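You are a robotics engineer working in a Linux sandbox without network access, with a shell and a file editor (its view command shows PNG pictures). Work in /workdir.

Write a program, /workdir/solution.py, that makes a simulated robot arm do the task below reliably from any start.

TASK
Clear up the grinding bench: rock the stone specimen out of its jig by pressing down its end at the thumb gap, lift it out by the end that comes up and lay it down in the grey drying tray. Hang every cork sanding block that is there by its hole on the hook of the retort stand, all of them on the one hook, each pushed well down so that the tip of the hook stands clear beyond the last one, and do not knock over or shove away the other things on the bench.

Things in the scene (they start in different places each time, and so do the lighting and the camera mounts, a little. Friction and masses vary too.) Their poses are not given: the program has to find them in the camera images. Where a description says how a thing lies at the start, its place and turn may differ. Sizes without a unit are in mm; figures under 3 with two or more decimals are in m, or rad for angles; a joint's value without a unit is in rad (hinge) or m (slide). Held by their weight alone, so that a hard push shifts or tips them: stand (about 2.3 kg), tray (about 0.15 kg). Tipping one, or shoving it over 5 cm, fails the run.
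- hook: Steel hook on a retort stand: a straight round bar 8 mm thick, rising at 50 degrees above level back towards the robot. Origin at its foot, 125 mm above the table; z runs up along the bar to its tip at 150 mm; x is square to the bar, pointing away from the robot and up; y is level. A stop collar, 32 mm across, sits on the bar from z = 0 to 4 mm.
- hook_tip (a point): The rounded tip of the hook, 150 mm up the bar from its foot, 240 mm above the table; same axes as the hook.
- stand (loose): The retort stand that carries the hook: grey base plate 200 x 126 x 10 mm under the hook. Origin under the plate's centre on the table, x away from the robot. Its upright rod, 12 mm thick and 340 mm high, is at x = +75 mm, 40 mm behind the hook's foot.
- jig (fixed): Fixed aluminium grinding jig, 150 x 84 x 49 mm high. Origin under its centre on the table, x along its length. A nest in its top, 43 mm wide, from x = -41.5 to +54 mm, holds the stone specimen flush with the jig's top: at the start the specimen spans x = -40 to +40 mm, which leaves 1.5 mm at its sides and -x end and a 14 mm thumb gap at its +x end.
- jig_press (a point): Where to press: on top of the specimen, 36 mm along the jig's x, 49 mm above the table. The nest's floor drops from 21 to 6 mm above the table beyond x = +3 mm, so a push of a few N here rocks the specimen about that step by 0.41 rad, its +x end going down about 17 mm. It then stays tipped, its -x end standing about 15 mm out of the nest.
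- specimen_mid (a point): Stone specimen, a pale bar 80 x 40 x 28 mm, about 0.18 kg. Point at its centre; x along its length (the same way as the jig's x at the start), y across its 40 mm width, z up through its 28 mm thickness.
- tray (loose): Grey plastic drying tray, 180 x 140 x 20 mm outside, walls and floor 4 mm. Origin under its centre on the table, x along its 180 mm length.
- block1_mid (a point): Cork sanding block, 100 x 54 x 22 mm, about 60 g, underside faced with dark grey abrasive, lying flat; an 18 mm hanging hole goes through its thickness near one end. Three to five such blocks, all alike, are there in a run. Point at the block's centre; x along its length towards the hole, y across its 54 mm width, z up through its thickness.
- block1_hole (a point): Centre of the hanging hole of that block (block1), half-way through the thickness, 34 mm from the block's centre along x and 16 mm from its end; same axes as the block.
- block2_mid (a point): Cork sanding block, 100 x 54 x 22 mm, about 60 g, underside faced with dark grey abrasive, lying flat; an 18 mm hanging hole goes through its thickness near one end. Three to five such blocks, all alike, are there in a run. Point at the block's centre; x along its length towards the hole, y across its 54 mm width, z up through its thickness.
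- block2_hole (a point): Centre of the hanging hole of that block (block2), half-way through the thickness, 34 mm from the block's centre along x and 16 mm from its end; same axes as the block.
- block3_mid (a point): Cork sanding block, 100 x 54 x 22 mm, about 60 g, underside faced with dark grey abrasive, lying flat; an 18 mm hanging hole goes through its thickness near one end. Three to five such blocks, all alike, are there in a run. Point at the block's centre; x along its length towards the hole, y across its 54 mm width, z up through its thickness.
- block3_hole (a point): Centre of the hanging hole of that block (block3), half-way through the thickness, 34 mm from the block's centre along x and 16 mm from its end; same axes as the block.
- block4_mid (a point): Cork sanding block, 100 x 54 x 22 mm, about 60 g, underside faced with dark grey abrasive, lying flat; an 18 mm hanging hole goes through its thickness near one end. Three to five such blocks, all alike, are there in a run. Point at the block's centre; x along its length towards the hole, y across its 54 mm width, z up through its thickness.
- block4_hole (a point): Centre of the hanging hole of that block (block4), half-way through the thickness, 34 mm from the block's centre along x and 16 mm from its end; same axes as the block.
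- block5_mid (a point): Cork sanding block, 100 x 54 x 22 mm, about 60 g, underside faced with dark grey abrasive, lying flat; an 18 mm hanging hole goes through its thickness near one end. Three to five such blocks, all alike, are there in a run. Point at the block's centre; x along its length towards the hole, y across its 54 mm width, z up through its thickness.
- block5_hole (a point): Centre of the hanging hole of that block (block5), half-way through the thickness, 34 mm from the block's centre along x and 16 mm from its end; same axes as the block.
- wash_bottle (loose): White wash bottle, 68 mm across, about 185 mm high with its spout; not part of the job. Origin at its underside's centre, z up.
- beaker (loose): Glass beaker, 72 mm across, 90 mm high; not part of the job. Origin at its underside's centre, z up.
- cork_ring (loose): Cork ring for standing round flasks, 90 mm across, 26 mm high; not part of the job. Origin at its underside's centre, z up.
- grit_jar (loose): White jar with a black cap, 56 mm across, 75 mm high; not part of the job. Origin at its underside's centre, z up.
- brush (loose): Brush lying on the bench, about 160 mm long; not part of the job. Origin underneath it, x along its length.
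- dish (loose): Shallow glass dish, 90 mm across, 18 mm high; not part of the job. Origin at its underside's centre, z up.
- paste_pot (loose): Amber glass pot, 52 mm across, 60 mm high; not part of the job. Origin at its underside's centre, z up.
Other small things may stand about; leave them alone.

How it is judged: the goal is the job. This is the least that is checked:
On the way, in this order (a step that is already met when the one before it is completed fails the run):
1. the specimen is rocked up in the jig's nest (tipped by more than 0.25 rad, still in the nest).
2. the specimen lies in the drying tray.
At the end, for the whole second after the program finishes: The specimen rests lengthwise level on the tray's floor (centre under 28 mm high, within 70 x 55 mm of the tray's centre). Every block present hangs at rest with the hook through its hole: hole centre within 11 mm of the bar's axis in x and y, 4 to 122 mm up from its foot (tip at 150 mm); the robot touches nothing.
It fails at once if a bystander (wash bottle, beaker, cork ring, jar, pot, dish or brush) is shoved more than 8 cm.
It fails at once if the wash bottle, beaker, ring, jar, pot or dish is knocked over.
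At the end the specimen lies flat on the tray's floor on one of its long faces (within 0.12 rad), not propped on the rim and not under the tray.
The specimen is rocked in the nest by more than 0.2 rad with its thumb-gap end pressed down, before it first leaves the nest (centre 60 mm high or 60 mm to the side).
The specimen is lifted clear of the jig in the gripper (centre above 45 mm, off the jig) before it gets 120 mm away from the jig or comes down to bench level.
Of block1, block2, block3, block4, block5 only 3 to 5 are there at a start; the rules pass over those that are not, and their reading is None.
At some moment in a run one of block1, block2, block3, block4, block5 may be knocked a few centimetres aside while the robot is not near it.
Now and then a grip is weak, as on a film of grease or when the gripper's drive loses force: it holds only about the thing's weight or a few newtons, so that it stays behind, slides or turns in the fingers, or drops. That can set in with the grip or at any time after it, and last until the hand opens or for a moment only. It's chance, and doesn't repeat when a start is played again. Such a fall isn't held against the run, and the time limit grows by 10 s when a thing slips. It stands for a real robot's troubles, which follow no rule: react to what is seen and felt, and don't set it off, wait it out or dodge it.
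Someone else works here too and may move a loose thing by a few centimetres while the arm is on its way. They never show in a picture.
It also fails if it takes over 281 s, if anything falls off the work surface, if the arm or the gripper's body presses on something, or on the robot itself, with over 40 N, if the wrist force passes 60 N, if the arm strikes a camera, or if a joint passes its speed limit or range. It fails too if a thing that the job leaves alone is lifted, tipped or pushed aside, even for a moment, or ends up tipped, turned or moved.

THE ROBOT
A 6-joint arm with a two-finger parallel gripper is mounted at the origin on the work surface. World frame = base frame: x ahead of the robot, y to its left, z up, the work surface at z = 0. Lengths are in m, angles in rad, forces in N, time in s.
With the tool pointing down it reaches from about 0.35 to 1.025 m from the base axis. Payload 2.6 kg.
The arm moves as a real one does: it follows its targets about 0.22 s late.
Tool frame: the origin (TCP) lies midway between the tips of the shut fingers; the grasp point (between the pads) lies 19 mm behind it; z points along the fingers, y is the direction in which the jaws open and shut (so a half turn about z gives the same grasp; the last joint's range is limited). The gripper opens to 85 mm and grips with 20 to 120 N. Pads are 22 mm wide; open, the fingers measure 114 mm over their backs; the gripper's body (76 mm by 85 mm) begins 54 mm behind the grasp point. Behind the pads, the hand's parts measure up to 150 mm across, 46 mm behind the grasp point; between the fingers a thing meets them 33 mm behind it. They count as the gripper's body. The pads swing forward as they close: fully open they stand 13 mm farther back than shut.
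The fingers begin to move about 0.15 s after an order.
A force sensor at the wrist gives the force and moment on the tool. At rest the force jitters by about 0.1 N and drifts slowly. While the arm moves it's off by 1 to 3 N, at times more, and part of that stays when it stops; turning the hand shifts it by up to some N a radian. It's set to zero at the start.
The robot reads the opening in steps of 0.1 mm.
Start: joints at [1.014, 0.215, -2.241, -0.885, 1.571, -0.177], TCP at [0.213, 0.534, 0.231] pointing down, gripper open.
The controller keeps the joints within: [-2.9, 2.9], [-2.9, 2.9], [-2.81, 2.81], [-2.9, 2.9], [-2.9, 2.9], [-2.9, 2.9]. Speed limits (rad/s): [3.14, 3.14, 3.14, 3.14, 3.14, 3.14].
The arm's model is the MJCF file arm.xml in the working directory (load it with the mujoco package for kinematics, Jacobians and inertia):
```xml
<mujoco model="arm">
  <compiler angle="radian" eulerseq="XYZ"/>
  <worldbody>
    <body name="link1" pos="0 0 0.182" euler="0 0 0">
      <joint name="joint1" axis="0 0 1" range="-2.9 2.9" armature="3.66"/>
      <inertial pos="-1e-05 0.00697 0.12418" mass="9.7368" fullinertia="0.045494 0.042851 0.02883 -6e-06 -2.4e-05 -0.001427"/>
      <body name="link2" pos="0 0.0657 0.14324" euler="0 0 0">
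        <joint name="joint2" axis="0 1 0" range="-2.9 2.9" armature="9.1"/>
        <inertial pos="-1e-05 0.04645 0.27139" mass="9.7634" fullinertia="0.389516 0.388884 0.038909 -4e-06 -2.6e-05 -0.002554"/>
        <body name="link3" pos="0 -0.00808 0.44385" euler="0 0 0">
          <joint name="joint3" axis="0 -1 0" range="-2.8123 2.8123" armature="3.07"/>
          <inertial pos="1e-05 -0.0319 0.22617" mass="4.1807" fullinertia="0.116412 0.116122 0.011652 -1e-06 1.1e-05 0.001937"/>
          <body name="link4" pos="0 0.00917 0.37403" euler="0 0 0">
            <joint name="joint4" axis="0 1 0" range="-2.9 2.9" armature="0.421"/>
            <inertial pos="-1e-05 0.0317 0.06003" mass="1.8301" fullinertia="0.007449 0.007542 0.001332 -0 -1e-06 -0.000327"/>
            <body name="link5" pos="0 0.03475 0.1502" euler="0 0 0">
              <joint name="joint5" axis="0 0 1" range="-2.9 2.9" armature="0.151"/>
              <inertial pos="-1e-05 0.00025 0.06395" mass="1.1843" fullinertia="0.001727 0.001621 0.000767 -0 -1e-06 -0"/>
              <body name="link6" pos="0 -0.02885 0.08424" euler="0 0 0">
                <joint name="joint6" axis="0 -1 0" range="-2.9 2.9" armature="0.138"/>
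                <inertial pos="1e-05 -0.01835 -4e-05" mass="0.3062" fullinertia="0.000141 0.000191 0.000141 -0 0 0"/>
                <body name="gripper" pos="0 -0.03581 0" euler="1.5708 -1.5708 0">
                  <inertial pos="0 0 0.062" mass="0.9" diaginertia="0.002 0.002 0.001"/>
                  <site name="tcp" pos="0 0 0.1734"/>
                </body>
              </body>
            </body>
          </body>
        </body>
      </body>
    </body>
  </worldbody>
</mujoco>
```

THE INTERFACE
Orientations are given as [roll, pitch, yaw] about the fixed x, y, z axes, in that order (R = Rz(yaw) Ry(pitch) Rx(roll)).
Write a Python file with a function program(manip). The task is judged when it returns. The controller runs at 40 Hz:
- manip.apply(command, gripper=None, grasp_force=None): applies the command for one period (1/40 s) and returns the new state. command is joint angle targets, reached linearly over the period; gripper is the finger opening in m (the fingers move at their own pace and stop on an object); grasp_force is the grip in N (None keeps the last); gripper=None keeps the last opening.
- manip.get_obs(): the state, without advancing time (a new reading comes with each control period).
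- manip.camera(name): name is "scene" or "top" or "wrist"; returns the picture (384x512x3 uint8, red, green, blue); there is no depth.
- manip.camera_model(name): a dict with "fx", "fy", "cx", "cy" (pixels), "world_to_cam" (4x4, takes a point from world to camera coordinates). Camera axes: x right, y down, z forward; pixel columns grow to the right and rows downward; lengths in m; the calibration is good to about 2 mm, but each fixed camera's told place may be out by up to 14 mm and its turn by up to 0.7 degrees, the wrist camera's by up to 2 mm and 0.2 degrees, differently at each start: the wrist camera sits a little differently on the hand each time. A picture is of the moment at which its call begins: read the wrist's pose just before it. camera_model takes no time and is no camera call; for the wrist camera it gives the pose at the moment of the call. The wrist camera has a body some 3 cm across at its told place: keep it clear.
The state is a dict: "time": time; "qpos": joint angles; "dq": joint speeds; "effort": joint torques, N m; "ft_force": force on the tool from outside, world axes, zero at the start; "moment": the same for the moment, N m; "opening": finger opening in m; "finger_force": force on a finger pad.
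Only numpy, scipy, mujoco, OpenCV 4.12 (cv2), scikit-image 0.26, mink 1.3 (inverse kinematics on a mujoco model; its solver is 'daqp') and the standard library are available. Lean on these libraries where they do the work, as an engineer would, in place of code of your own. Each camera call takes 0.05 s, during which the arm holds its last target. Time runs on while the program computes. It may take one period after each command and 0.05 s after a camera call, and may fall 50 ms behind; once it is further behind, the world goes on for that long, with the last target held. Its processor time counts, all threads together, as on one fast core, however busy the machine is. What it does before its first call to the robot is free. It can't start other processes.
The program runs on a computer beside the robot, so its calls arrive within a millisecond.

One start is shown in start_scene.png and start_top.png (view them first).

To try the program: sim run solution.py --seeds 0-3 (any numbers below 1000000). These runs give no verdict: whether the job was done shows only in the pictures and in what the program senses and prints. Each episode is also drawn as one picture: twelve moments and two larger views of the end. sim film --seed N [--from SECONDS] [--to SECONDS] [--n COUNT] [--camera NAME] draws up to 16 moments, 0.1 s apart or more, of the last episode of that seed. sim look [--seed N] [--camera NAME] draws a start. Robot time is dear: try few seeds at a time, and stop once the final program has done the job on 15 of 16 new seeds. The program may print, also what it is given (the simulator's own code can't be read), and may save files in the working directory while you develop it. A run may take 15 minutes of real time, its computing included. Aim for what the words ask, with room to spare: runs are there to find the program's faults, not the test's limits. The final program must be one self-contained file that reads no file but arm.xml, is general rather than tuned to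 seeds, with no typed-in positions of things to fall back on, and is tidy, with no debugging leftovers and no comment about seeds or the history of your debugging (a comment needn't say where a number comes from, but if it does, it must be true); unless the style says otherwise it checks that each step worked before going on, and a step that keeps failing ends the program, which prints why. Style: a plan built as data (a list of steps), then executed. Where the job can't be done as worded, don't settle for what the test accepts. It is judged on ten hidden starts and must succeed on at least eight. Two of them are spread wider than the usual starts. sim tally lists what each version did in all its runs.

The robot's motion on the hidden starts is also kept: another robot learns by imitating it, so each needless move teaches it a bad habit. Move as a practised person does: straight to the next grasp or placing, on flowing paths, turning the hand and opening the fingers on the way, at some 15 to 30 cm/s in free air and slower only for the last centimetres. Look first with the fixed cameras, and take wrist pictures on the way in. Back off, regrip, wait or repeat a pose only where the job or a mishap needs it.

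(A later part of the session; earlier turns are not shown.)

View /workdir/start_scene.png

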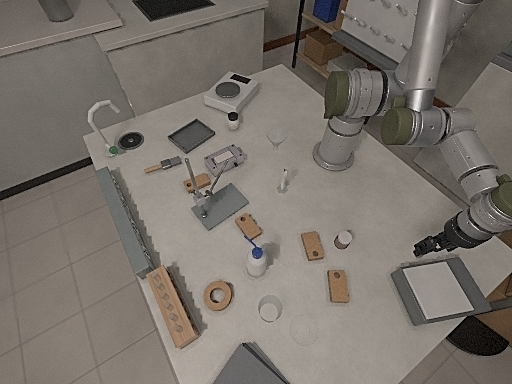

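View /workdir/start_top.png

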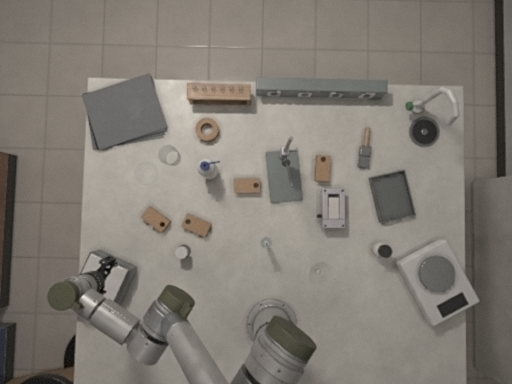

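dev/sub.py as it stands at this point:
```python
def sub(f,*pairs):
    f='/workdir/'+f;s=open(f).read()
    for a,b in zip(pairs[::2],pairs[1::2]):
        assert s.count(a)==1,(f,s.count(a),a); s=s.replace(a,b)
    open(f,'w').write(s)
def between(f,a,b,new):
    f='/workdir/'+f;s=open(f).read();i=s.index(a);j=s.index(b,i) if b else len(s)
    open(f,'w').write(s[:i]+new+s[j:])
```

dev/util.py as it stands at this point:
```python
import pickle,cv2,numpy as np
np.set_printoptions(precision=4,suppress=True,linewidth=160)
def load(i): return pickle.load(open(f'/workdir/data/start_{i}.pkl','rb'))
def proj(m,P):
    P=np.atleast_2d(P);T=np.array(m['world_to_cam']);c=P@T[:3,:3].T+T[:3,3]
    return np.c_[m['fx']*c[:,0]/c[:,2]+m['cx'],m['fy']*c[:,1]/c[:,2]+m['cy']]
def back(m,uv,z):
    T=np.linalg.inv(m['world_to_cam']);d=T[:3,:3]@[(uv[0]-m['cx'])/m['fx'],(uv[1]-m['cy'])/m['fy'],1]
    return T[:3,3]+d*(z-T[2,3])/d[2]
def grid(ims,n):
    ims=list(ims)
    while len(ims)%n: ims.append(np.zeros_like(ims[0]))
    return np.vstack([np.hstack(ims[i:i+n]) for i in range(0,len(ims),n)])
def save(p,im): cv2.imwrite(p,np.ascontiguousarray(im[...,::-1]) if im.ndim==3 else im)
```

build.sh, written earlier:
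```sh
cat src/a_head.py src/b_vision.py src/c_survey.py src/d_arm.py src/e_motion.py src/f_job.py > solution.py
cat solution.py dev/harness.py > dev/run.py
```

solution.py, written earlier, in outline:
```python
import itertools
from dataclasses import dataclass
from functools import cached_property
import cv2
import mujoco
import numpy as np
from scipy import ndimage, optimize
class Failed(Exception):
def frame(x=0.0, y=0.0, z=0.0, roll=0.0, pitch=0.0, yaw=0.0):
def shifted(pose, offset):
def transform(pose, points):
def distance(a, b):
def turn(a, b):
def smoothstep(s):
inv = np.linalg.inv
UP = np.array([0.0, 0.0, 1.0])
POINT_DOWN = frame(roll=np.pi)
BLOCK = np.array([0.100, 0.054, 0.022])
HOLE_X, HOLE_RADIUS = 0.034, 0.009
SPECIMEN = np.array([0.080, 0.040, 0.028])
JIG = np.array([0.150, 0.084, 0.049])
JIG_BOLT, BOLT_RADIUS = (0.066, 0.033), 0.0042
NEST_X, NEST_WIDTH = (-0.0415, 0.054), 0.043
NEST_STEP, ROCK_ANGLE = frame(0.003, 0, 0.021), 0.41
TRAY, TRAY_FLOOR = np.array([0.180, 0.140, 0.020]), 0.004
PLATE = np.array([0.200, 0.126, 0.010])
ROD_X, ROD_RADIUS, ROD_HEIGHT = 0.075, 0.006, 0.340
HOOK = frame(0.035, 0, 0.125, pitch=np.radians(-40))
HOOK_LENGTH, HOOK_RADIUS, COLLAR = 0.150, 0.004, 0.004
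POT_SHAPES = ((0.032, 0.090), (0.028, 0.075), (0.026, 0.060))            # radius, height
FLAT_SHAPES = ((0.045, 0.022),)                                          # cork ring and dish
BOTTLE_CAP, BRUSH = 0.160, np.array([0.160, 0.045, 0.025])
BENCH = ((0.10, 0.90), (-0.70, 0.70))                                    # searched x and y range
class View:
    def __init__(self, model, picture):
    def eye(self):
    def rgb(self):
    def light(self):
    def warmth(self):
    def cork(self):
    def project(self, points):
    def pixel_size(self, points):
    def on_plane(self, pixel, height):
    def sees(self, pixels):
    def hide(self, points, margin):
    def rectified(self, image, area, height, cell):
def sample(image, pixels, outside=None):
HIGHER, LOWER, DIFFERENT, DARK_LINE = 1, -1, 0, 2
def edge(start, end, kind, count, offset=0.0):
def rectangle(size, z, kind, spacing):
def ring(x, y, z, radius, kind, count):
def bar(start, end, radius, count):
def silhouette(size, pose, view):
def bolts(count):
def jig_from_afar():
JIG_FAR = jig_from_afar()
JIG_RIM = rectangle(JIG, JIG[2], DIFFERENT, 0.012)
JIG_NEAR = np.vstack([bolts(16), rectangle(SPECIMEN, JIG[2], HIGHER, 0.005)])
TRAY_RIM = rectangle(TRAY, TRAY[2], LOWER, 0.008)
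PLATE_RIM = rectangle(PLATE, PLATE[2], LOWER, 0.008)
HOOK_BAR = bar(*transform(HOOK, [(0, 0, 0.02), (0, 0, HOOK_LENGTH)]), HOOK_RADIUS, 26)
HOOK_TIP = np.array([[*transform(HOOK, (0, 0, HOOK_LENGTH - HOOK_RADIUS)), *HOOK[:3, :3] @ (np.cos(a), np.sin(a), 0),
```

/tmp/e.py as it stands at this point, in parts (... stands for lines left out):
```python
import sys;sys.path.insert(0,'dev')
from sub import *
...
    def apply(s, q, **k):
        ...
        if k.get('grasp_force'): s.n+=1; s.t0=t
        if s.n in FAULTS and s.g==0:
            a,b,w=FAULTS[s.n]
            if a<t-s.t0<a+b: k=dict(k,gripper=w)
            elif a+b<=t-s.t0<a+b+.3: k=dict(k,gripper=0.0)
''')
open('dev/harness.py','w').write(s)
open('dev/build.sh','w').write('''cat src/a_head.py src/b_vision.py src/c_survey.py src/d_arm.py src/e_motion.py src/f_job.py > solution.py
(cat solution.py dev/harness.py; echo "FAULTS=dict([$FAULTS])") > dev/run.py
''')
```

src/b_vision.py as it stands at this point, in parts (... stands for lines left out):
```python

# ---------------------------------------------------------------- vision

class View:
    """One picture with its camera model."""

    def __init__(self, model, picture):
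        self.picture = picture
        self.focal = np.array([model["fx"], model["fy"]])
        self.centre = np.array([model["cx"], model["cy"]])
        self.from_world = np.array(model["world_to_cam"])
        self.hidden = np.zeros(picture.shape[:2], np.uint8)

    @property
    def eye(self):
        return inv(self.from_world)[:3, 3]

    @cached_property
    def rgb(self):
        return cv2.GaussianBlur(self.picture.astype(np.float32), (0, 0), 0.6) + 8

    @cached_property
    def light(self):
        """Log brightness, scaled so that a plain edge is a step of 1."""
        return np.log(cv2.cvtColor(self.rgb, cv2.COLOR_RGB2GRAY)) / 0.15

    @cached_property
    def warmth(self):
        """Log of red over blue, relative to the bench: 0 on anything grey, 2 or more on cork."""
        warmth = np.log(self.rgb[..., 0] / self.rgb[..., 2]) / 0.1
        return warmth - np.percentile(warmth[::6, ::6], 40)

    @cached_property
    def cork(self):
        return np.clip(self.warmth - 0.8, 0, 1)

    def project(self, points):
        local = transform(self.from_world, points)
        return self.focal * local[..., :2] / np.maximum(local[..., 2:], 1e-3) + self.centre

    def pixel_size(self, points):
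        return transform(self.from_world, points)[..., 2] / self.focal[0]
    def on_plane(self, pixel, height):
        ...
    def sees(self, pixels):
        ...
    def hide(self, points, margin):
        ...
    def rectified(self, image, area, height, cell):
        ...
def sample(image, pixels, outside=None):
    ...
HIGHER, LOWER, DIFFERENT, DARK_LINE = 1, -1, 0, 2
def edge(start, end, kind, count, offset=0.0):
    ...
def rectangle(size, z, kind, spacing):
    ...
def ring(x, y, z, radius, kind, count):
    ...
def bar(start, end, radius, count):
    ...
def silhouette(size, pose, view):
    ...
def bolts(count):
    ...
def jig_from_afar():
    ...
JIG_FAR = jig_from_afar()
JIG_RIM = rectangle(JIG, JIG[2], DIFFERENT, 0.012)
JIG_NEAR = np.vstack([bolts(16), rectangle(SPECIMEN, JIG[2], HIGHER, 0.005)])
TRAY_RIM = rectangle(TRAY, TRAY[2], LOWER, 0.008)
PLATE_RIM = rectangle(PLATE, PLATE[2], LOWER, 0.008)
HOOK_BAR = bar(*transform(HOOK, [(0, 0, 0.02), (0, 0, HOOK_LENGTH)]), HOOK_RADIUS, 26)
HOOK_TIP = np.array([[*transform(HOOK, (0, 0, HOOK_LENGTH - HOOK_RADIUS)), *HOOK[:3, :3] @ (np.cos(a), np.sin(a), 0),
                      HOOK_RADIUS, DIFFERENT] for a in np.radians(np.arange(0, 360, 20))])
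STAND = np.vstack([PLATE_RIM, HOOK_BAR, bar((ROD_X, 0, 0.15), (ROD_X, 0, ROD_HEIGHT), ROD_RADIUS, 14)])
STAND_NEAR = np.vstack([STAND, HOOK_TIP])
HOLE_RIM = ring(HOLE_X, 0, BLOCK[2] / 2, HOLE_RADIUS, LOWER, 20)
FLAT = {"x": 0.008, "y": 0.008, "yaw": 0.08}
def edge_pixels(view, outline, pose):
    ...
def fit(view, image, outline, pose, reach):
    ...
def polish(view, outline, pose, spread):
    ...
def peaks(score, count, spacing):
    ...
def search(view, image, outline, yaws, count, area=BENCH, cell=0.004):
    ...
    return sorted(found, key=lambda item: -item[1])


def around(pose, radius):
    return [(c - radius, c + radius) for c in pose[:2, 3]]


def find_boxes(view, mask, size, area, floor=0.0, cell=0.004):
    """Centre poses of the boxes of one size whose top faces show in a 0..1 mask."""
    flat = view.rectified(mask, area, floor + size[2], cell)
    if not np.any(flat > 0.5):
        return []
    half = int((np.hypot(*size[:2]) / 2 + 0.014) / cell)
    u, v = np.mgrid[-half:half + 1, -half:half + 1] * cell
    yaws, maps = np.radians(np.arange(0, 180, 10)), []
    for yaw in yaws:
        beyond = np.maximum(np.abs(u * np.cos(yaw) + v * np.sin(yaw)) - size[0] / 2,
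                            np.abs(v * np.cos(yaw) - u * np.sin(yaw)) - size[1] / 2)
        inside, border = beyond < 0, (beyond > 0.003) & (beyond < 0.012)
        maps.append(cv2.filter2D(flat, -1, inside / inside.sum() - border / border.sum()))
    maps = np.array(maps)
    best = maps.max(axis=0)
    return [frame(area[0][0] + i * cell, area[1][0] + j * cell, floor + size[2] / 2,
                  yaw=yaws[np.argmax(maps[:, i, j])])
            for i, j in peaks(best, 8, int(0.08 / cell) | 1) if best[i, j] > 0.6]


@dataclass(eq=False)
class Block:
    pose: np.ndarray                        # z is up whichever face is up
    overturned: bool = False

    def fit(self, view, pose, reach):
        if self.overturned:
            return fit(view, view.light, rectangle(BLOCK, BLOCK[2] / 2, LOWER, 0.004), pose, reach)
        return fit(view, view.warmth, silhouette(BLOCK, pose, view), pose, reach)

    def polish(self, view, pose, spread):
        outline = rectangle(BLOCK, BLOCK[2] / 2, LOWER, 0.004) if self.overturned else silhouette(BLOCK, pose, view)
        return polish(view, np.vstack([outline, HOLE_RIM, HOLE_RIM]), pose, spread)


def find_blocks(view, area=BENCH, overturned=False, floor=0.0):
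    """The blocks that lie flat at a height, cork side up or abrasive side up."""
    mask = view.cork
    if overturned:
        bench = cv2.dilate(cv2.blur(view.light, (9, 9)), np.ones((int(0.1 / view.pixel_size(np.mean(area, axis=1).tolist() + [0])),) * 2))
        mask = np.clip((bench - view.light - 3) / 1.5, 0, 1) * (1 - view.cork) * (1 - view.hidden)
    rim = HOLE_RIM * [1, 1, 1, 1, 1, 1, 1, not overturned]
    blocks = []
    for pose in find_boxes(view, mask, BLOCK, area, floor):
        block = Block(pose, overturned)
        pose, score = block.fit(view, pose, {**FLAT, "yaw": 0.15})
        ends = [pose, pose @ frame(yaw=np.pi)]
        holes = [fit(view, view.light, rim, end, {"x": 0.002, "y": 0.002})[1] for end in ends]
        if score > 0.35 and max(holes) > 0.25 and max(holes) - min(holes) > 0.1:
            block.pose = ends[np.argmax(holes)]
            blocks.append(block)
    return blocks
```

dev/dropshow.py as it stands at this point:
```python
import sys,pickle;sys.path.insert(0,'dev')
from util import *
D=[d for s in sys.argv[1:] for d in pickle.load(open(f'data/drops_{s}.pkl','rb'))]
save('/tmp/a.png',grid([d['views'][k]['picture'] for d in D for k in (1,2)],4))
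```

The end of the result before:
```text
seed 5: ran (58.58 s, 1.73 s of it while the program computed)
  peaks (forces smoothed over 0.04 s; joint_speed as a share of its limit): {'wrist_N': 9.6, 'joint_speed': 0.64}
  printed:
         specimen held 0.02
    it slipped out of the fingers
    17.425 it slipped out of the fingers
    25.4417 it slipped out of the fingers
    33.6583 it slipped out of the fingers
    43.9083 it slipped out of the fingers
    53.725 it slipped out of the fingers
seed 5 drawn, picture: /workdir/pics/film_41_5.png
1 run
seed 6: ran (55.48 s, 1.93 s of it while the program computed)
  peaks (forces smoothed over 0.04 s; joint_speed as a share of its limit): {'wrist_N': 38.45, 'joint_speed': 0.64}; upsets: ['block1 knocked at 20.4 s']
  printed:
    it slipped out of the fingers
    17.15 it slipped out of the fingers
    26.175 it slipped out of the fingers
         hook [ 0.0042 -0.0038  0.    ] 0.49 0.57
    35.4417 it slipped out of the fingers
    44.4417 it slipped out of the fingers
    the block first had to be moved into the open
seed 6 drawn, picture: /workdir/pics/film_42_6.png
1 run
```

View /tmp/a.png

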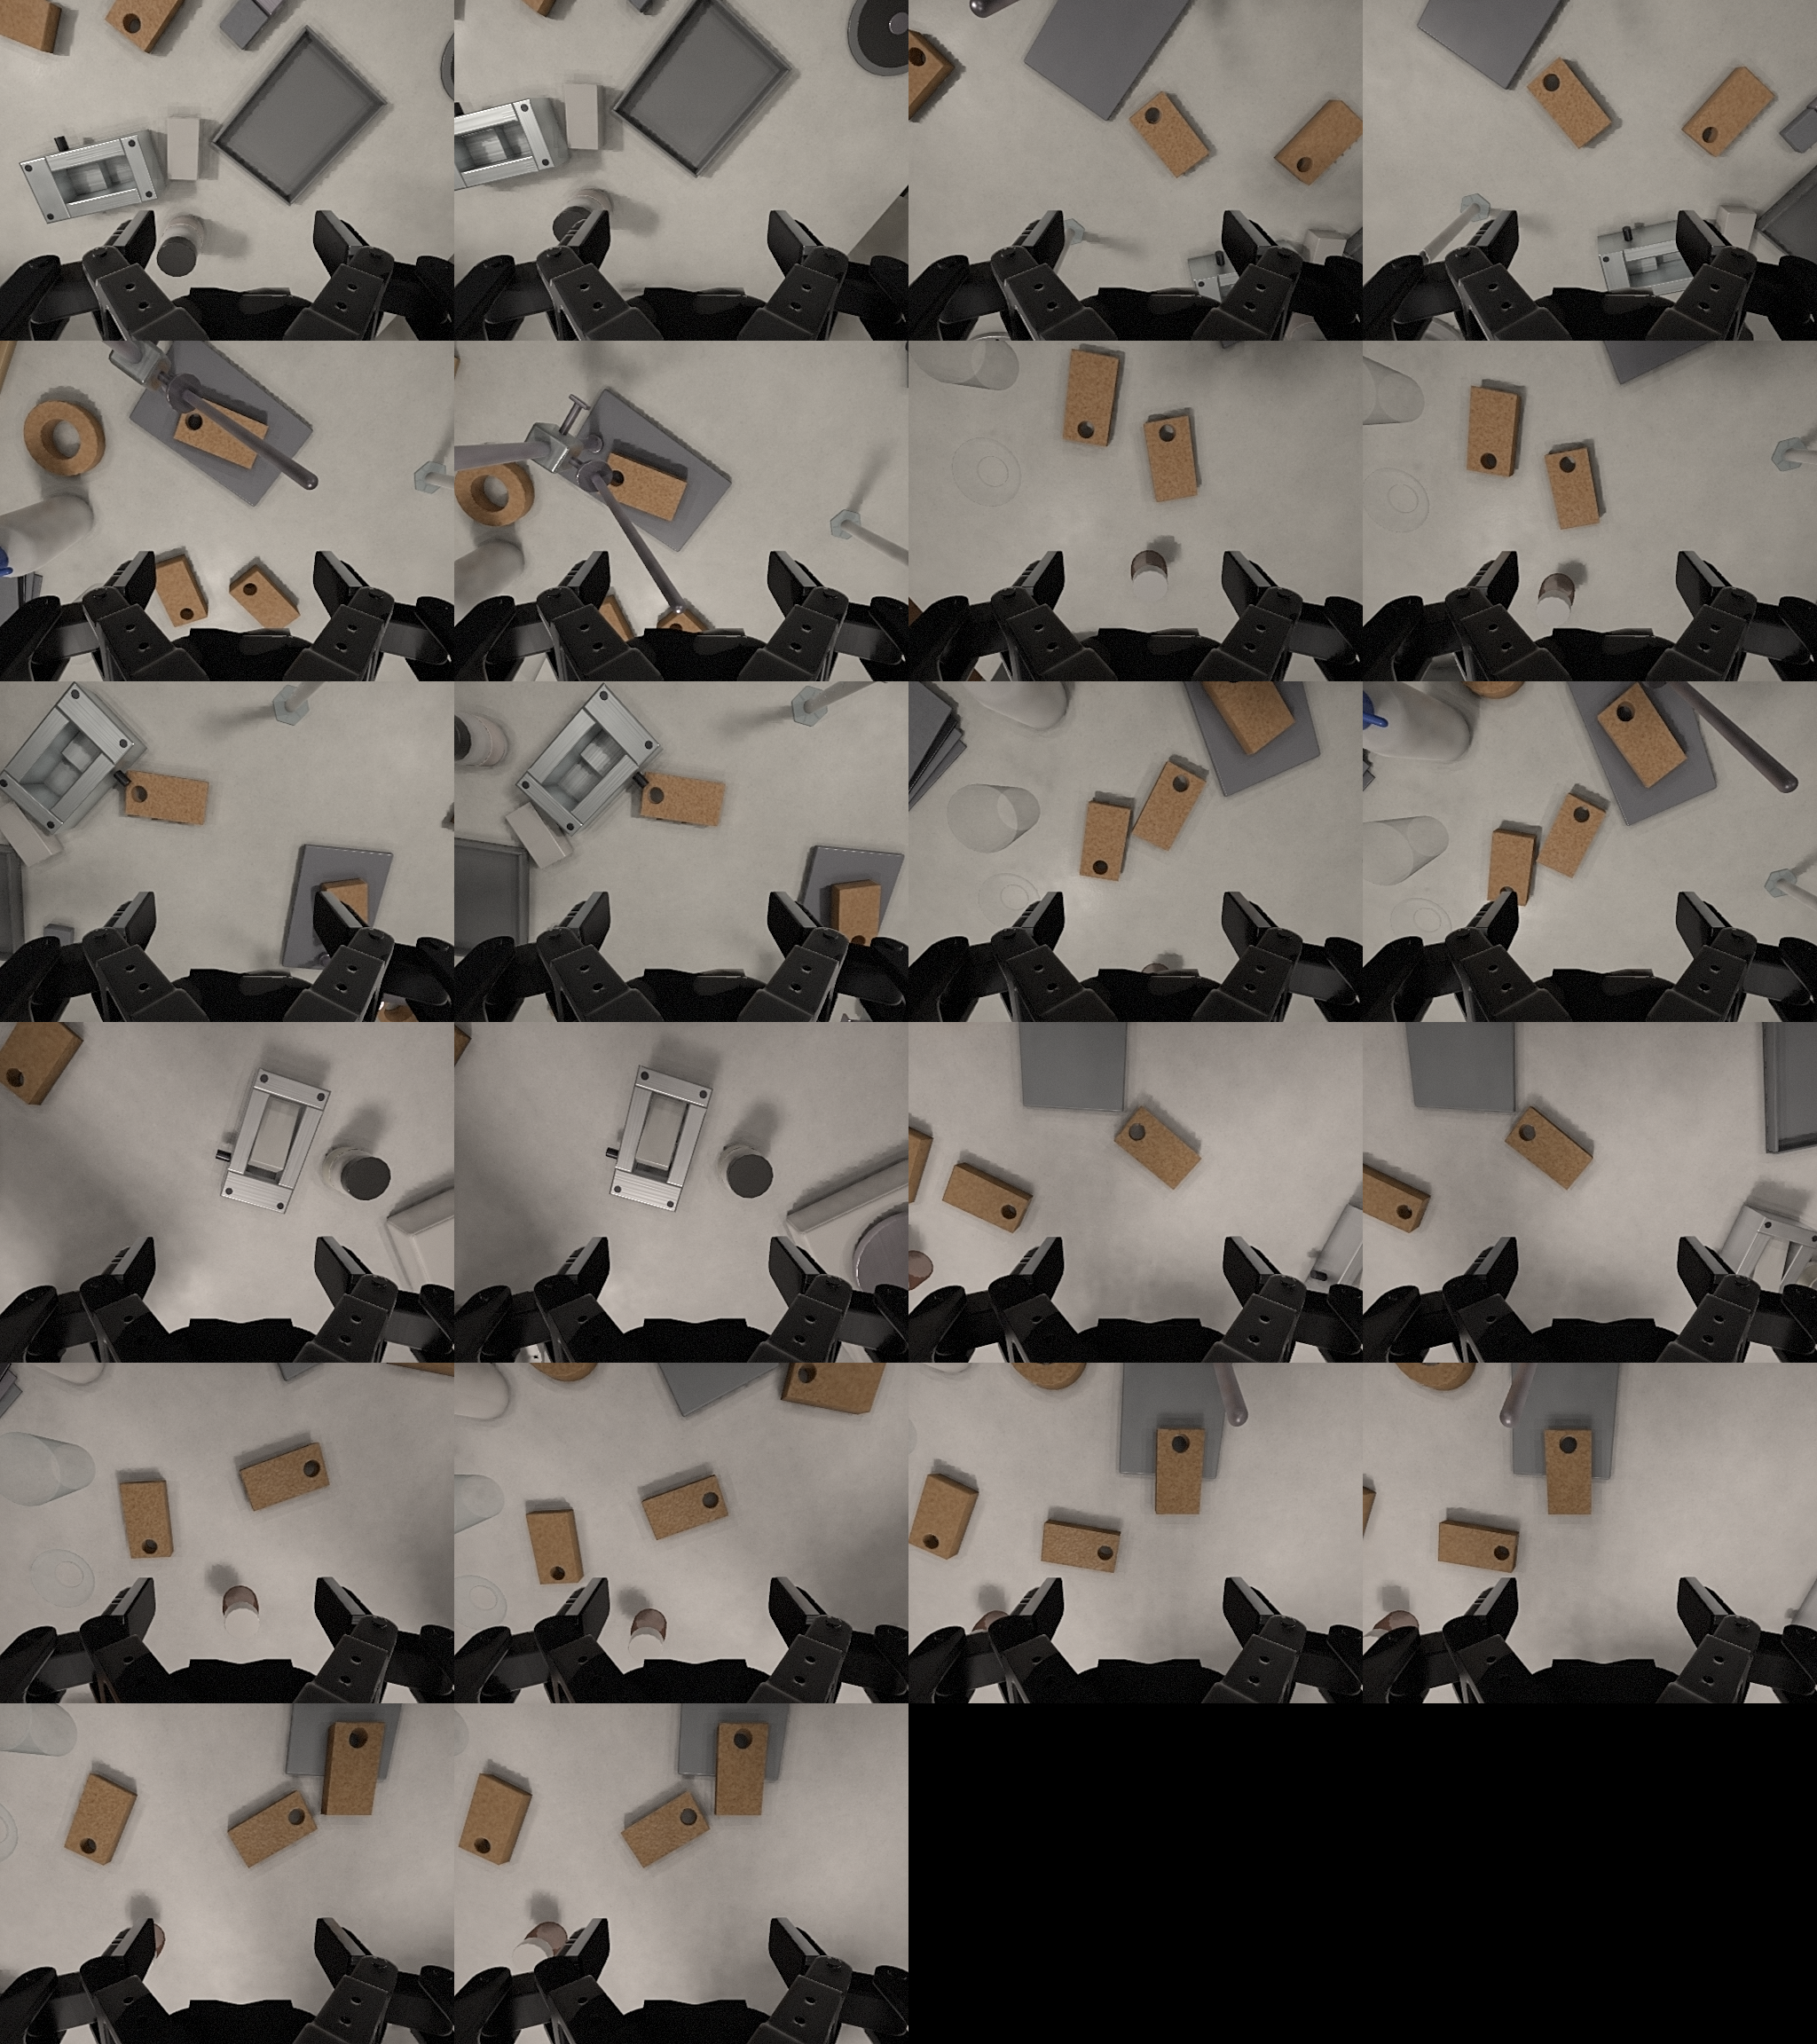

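```bash
cd /workdir && export OMP_NUM_THREADS=1 OPENBLAS_NUM_THREADS=1 && cat > /tmp/e.py <<'E'
import sys;sys.path.insert(0,'dev')
from sub import *
sub('src/b_vision.py','''    def project(self, points):''','''    @cached_property
    def pallor(self):
        """Low on a block's abrasive face, against both the bench and cork."""
        return self.light + 0.5 * self.warmth

    @cached_property
    def softened(self):
        """Light and warmth as two channels, by width of blur."""
        return {blur: cv2.GaussianBlur(np.dstack([self.light, self.warmth]), (0, 0), blur) for blur in set(BLURS)}

    def project(self, points):''',
'''# ---------------------------------------------------------------- vision
''','''# ---------------------------------------------------------------- vision

BLURS = (3, 3, 3, 1.5, 1.5, 1.5, 0.5, 0.5, 0.5)                          # in pixels, coarse to fine

''',
'''def find_boxes(view, mask, size, area, floor=0.0, cell=0.004):
    """Centre poses of the boxes of one size whose top faces show in a 0..1 mask."""
    flat = view.rectified(mask, area, floor + size[2], cell)''','''def cork_patches(view, area, cell=0.004):
    """Rough poses of level cork patches the size of a block."""
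    flat = view.rectified(view.cork, area, BLOCK[2], cell)''',
'np.hypot(*size[:2]) / 2 + 0.014','np.hypot(*BLOCK[:2]) / 2 + 0.014',
'- size[0] / 2,\n                            np.abs(v * np.cos(yaw) - u * np.sin(yaw)) - size[1] / 2)','- BLOCK[0] / 2,\n                            np.abs(v * np.cos(yaw) - u * np.sin(yaw)) - BLOCK[1] / 2)',
'''floor + size[2] / 2,
                  yaw=yaws[np.argmax(maps[:, i, j])])''','BLOCK[2] / 2, yaw=yaws[np.argmax(maps[:, i, j])])')
between('src/b_vision.py','@dataclass(eq=False)\nclass Block',None,'''@dataclass(eq=False)
class Block:
    pose: np.ndarray                        # z is up whichever face is up
    fallen: bool = False                    # a fallen block may lie propped up, or on top of something
    overturned: bool = False

    def outline(self, view, pose):
        return rectangle(BLOCK, BLOCK[2] / 2, LOWER, 0.004) if self.overturned else silhouette(BLOCK, pose, view)

    def fit(self, view, pose, reach):
        return fit(view, view.pallor if self.overturned else view.warmth, self.outline(view, pose), pose, reach)

    def polish(self, view, pose, spread):
        return polish(view, np.vstack([self.outline(view, pose), HOLE_RIM, HOLE_RIM]), pose, spread)


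def find_blocks(view, area=BENCH):
    """The blocks that lie flat on the bench, cork side up."""
    blocks = []
    for pose in cork_patches(view, area):
        pose, score = Block(pose).fit(view, pose, {**FLAT, "yaw": 0.15})
        ends = [pose, pose @ frame(yaw=np.pi)]
        holes = [fit(view, view.light, HOLE_RIM, end, {"x": 0.002, "y": 0.002})[1] for end in ends]
        if score > 0.35 and max(holes) > 0.25 and max(holes) - min(holes) > 0.1:
            blocks.append(Block(ends[np.argmax(holes)]))
    return blocks


# ---------------------------------------------------------------- things that have fallen

SCATTER = np.random.default_rng(1).standard_normal((len(BLURS), 500, 6))
POSE_AXES = ("x", "y", "z", "roll", "pitch", "yaw")


def box_edges(size, pose, view):
    """Outline of all the edges of a box that face the camera."""
    eye, edges = transform(inv(pose), view.eye), []
    for along, signs in itertools.product(range(3), itertools.product((1, -1), repeat=2)):
        corner = np.insert(signs, along, 0) * size / 2
        if np.any((np.sign(corner) * eye > size / 2)):
            half = np.eye(3)[along] * size / 2
            edges.append(edge(corner - half, corner + half, DIFFERENT, round(size[along] / 0.007)))
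    return np.vstack(edges)


def edge_strength(view, outline, pose, changes=np.zeros((1, 6)), blur=BLURS[-1]):
    """Mean colour step across an outline, less that along it, for each of some small changes of its pose."""
    pixels, right = edge_pixels(view, outline, pose)
    seen = view.sees(pixels)
    if seen.mean() < 0.6:
        return None
    pixels, gap = pixels[seen], right[seen] * (0.9 + blur)
    slopes = [1e3 * (edge_pixels(view, outline[seen], pose @ frame(**{axis: 1e-3}))[0] - pixels) for axis in POSE_AXES]
    tried = pixels + np.tensordot(changes, slopes, 1)
    across, along = [np.abs(sample(view.softened[blur], tried + d) - sample(view.softened[blur], tried - d)) @ np.ones(2)
                     for d in (gap, gap[:, ::-1] * (1, -1))]
    return (across / (0.5 + across) - along / (0.5 + along)).mean(axis=1)


def fit_box(views, size, pose):
    """Fit a box in all six degrees of freedom; the score is that of the second best view, 0 without two."""
    spread = np.diag([0.005, 0.005, 0.008, 0.15, 0.15, 0.08])
    for blur, scatter in zip(BLURS, SCATTER):
        changes = scatter @ spread
        scores = [edge_strength(view, box_edges(size, pose, view), pose, changes, blur) for view in views]
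        scores = [score for score in scores if score is not None]
        if len(scores) < 2:
            return pose, 0.0
        best = changes[np.argsort(-sum(scores))[:30]]
        pose, spread = pose @ frame(*best.mean(axis=0)), 1.2 * np.linalg.cholesky(np.cov(best.T)).T
    scores = [edge_strength(view, box_edges(size, pose, view), pose) for view in views]
    return pose, sorted([0.0, 0.0] + [score[0] for score in scores if score is not None])[-2]


def resting_boxes(views, image, kind, size, floors, area, count=3):
    """Rough centre poses of a box of an upright size, by its top face in one of the last view's images."""
    yaws = np.radians(np.arange(0, 180, 10))
    return [shifted(pose, (floor + size[2] / 2) * UP) for floor in floors
            for pose, score in search(views[-1], image, rectangle(size, floor + size[2], kind, 0.004), yaws, count, area, 0.003)
            if score > 0.15]


def upright(pose, size):
    """The same box with z along the axis that points up most, and x along the longer of the other two."""
    z = np.argmax(np.abs(pose[2, :3]))
    x = max({0, 1, 2} - {z}, key=lambda axis: size[axis])
    top = pose[:3, z] * np.sign(pose[2, z])
    pose = pose.copy()
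    pose[:3, :3] = np.c_[pose[:3, x], np.cross(top, pose[:3, x]), top]
    return pose, size[[x, 3 - x - z, z]]


def cork_share(view, size, pose):
    """How much of a box's top face is cork-coloured."""
    spots = np.array(list(itertools.product(np.linspace(-0.4, 0.4, 7), np.linspace(-0.4, 0.4, 7), [0.5]))) * size
    return sample(view.cork, view.project(transform(pose, spots))[None]).mean()


def find_fallen_blocks(views, area):
    """Blocks in any attitude that show in two wrist pictures, as (Block, upright size) pairs, best first."""
    view, found = views[-1], []
    for size, image, kind, floors in ((BLOCK, view.warmth, HIGHER, (0.003, 0.020)), (BLOCK, view.pallor, LOWER, (0.003, 0.020)),
                                      (BLOCK[[0, 2, 1]], view.warmth, HIGHER, (0.003,)), (BLOCK[[1, 2, 0]], view.warmth, HIGHER, (0.003,))):
        for start in resting_boxes(views, image, kind, size, floors, area):
            pose, score = fit_box(views, size, start)
            corky = max(cork_share(other, size, pose) for other in views) > 0.6
            hole = 0.0
            if size is BLOCK:
                ends = [pose, pose @ frame(yaw=np.pi)]
                holes = [max([0.0, *[s[0] for s in (edge_strength(other, HOLE_RIM, end) for other in views) if s is not None]]) for end in ends]
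                pose, hole = ends[np.argmax(holes)], max(holes)
            found.append((score, hole, corky, Block(pose, True, not corky), size))
    return sorted(found, key=lambda item: -item[0])
''')
E
python /tmp/e.py; sh dev/build.sh; cat > dev/t_fallen.py <<'E'
import sys,pickle,time;sys.path.insert(0,'dev');sys.path.insert(0,'.')
from util import grid,save
from solution import *
D=[d for s in sys.argv[1:] for d in pickle.load(open(f'data/drops_{s}.pkl','rb'))]
def mk(d):
    v=View.__new__(View);v.__dict__.update(d);return v
ims=[]
for d in D:
    V=[mk(v) for v in d['views'][:-2]];t=time.process_time();area=around(frame(*d['here']),.2)
    if d['kind']=='block':
        R=[(s,h,c,b.pose,z) for s,h,c,b,z in find_fallen_blocks(V,area)]
    else:
        starts=[(p,z) for z in (SPECIMEN,SPECIMEN[[0,2,1]],SPECIMEN[[1,2,0]]) for p in resting_boxes(V,V[-1].light,HIGHER,z,(.003,.045),area)]
        starts+=[(d['jig']@p,SPECIMEN) for p in (FLUSH,TIPPED,frame(.02,0,.046,pitch=.9),frame(.03,0,.046,pitch=1.4))]
        R=sorted([(s,0,0,p,z) for p0,z in starts for p,s in [fit_box(V,z,p0)]],key=lambda r:-r[0])
    print(d['kind'],d['here'].round(3),round(time.process_time()-t,2))
    U=[]
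    for r in R:
        if all(distance(r[3],u[3])>.02 for u in U): U.append(r)
    for s,h,c,p,z in U[:4]: print('   ',round(s,2),round(h,2),c,p[:3,3].round(3),p[2,:3].round(2),z)
    for v in V[-1:]:
        im=cv2.resize(v.picture,None,fx=1.25,fy=1.25)
        for (s,h,c,p,z),col in zip(U,[(0,255,0),(255,255,0),(255,0,0)]):
            for u in edge_pixels(v,box_edges(z,p,v),p)[0]: cv2.circle(im,tuple(((u+.5)*1.25).astype(int).tolist()),1,col,-1)
        ims.append(im[:380])
save('/tmp/a.png',grid(ims,3))
E
python dev/t_fallen.py 5 6 13a 22a
```

View /tmp/a.png

```text
specimen [ 0.517 -0.395  0.178] 1.81
    0.37 0 0 [ 0.471 -0.307  0.009] [0.12 0.14 0.98] [0.08  0.04  0.028]
    0.37 0 0 [ 0.391 -0.236  0.036] [ 0.36 -0.03  0.93] [0.08  0.04  0.028]
    0.27 0 0 [ 0.435 -0.281  0.032] [-0.01  0.15  0.99] [0.08  0.028 0.04 ]
    0.18 0 0 [ 0.411 -0.255  0.052] [-0.4  -0.01  0.91] [0.08  0.04  0.028]
block [ 0.495 -0.025  0.195] 2.12
    0.5 0.36 True [ 0.513 -0.018  0.01 ] [ 0.08 -0.07  0.99] [0.1   0.054 0.022]
    0.46 0.28 True [ 0.602 -0.196  0.011] [0.05 0.13 0.99] [0.1   0.054 0.022]
    0.31 0.01 False [0.542 0.076 0.02 ] [-0.01  0.1   0.99] [0.1   0.054 0.022]
    0.28 0.0 True [ 0.504 -0.016 -0.013] [-0.02 -0.4   0.92] [0.1   0.022 0.054]
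block [0.548 0.118 0.321] 1.67
    0.37 0.27 True [0.586 0.116 0.019] [-0.08 -0.22  0.97] [0.1   0.054 0.022]
    0.24 0.06 False [ 0.59   0.07  -0.013] [ 0.44 -0.04  0.9 ] [0.1   0.054 0.022]
    0.24 0.11 False [0.589 0.074 0.018] [0.02 0.13 0.99] [0.1   0.054 0.022]
    0.22 0.0 True [0.588 0.094 0.014] [ 0.   -0.06  1.  ] [0.1   0.022 0.054]
block [0.42  0.303 0.164] 2.27
    0.5 0.27 True [0.527 0.35  0.009] [ 0.08 -0.08  0.99] [0.1   0.054 0.022]
    0.45 0.26 True [0.415 0.3   0.005] [-0.03 -0.    1.  ] [0.1   0.054 0.022]
    0.36 0.0 True [0.517 0.305 0.077] [-0.03 -0.23  0.97] [0.054 0.022 0.1  ]
    0.27 0.0 True [0.505 0.341 0.073] [ 0.19 -0.1   0.98] [0.054 0.022 0.1  ]
block [ 0.441 -0.083  0.272] 1.62
    0.47 0.27 True [ 0.418 -0.125  0.004] [ 0.03 -0.01  1.  ] [0.1   0.054 0.022]
    0.33 0.02 False [0.526 0.066 0.034] [-0.03 -0.12  0.99] [0.1   0.054 0.022]
    0.32 0.0 True [ 0.421 -0.126  0.029] [0.03 0.85 0.53] [0.1   0.022 0.054]
    0.29 0.03 False [0.535 0.076 0.006] [-0.09  0.07  0.99] [0.1   0.054 0.022]
block [0.535 0.253 0.266] 2.09
    0.49 0.25 True [0.586 0.12  0.02 ] [ 0.03 -0.1   0.99] [0.1   0.054 0.022]
    0.48 0.2 True [0.529 0.353 0.008] [-0.05 -0.17  0.98] [0.1   0.054 0.022]
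    0.4 0.23 True [0.527 0.25  0.018] [ 0.12 -0.12  0.99] [0.1   0.054 0.022]
    0.32 0.0 True [0.537 0.334 0.037] [ 0.02 -0.12  0.99] [0.1   0.054 0.022]
specimen [ 0.334 -0.291  0.097] 1.44
    0.5 0 0 [ 0.366 -0.299  0.031] [0.08 0.01 1.  ] [0.08  0.04  0.028]
    0.42 0 0 [ 0.29  -0.28   0.031] [-0.03  0.31  0.95] [0.08  0.028 0.04 ]
    0.29 0 0 [ 0.342 -0.297  0.015] [ 0.18 -0.04  0.98] [0.04  0.028 0.08 ]
    0.27 0 0 [ 0.365 -0.294  0.058] [-0.18 -0.09  0.98] [0.08  0.028 0.04 ]
block [ 0.505 -0.027  0.175] 1.5
    0.48 0.26 True [ 0.517 -0.009  0.021] [0.13 0.01 0.99] [0.1   0.054 0.022]
    0.3 0.04 True [0.443 0.188 0.024] [0.49 0.13 0.86] [0.1   0.054 0.022]
    0.29 0.03 False [ 0.61   0.059 -0.007] [ 0.06 -0.16  0.99] [0.1   0.054 0.022]
    0.21 0.03 False [0.614 0.126 0.009] [0.07 0.24 0.97] [0.1   0.054 0.022]
block [0.481 0.244 0.142] 2.01
    0.48 0.28 True [0.47  0.211 0.018] [0.03 0.12 0.99] [0.1   0.054 0.022]
    0.47 0.16 True [0.509 0.388 0.02 ] [ 0.03 -0.18  0.98] [0.1   0.054 0.022]
    0.32 0.0 False [ 0.505  0.211 -0.002] [-0.03  0.05  1.  ] [0.1   0.022 0.054]
    0.29 0.02 False [0.585 0.112 0.017] [-0.1   0.13  0.99] [0.1   0.054 0.022]
block [0.537 0.094 0.212] 1.58
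    0.52 0.3 True [0.568 0.086 0.018] [ 0.08 -0.05  1.  ] [0.1   0.054 0.022]
    0.5 0.21 True [0.47  0.21  0.016] [-0.01  0.02  1.  ] [0.1   0.054 0.022]
    0.26 0.0 False [0.511 0.186 0.045] [0.11 0.25 0.96] [0.054 0.022 0.1  ]
    0.22 0.0 False [0.509 0.208 0.02 ] [0.   0.24 0.97] [0.1   0.022 0.054]
block [0.488 0.188 0.188] 1.66
    0.48 0.25 True [0.568 0.087 0.021] [0.01 0.11 0.99] [0.1   0.054 0.022]
    0.46 0.16 True [0.509 0.387 0.022] [-0.1  -0.26  0.96] [0.1   0.054 0.022]
    0.41 0.26 True [0.5   0.178 0.017] [0.06 0.17 0.98] [0.1   0.054 0.022]
    0.37 0.0 True [0.52  0.357 0.053] [ 0.11 -0.29  0.95] [0.054 0.022 0.1  ]
specimen [ 0.573 -0.337  0.122] 1.29
    0.48 0 0 [ 0.607 -0.349  0.032] [-0.08  0.16  0.98] [0.08  0.04  0.028]
    0.4 0 0 [ 0.53  -0.33   0.034] [-0.18  0.3   0.94] [0.08  0.028 0.04 ]
    0.19 0 0 [ 0.66  -0.156  0.071] [ 0.14 -0.33  0.93] [0.04  0.028 0.08 ]
    0.19 0 0 [ 0.534 -0.321  0.008] [0.08 0.12 0.99] [0.04  0.028 0.08 ]
block [0.442 0.206 0.231] 1.28
    0.54 0.3 True [0.396 0.182 0.013] [-0.03  0.02  1.  ] [0.1   0.054 0.022]
    0.17 0.08 False [0.556 0.136 0.037] [0.07 0.33 0.94] [0.1   0.054 0.022]
    0.16 0.0 True [0.418 0.189 0.02 ] [-0.11  0.35  0.93] [0.054 0.022 0.1  ]
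    0.11 0.0 False [0.413 0.215 0.044] [-0.08 -0.04  1.  ] [0.054 0.022 0.1  ]
specimen [ 0.47  -0.419  0.18 ] 1.86
    0.31 0 0 [ 0.574 -0.303  0.008] [-0.03 -0.03  1.  ] [0.08  0.04  0.028]
    0.27 0 0 [ 0.334 -0.262  0.033] [0.1  0.25 0.96] [0.08  0.028 0.04 ]
    0.24 0 0 [ 0.398 -0.269  0.039] [-0.29  0.22  0.93] [0.08  0.04  0.028]
    0.22 0 0 [ 0.557 -0.321  0.033] [-0.02 -0.14  0.99] [0.04  0.028 0.08 ]
```

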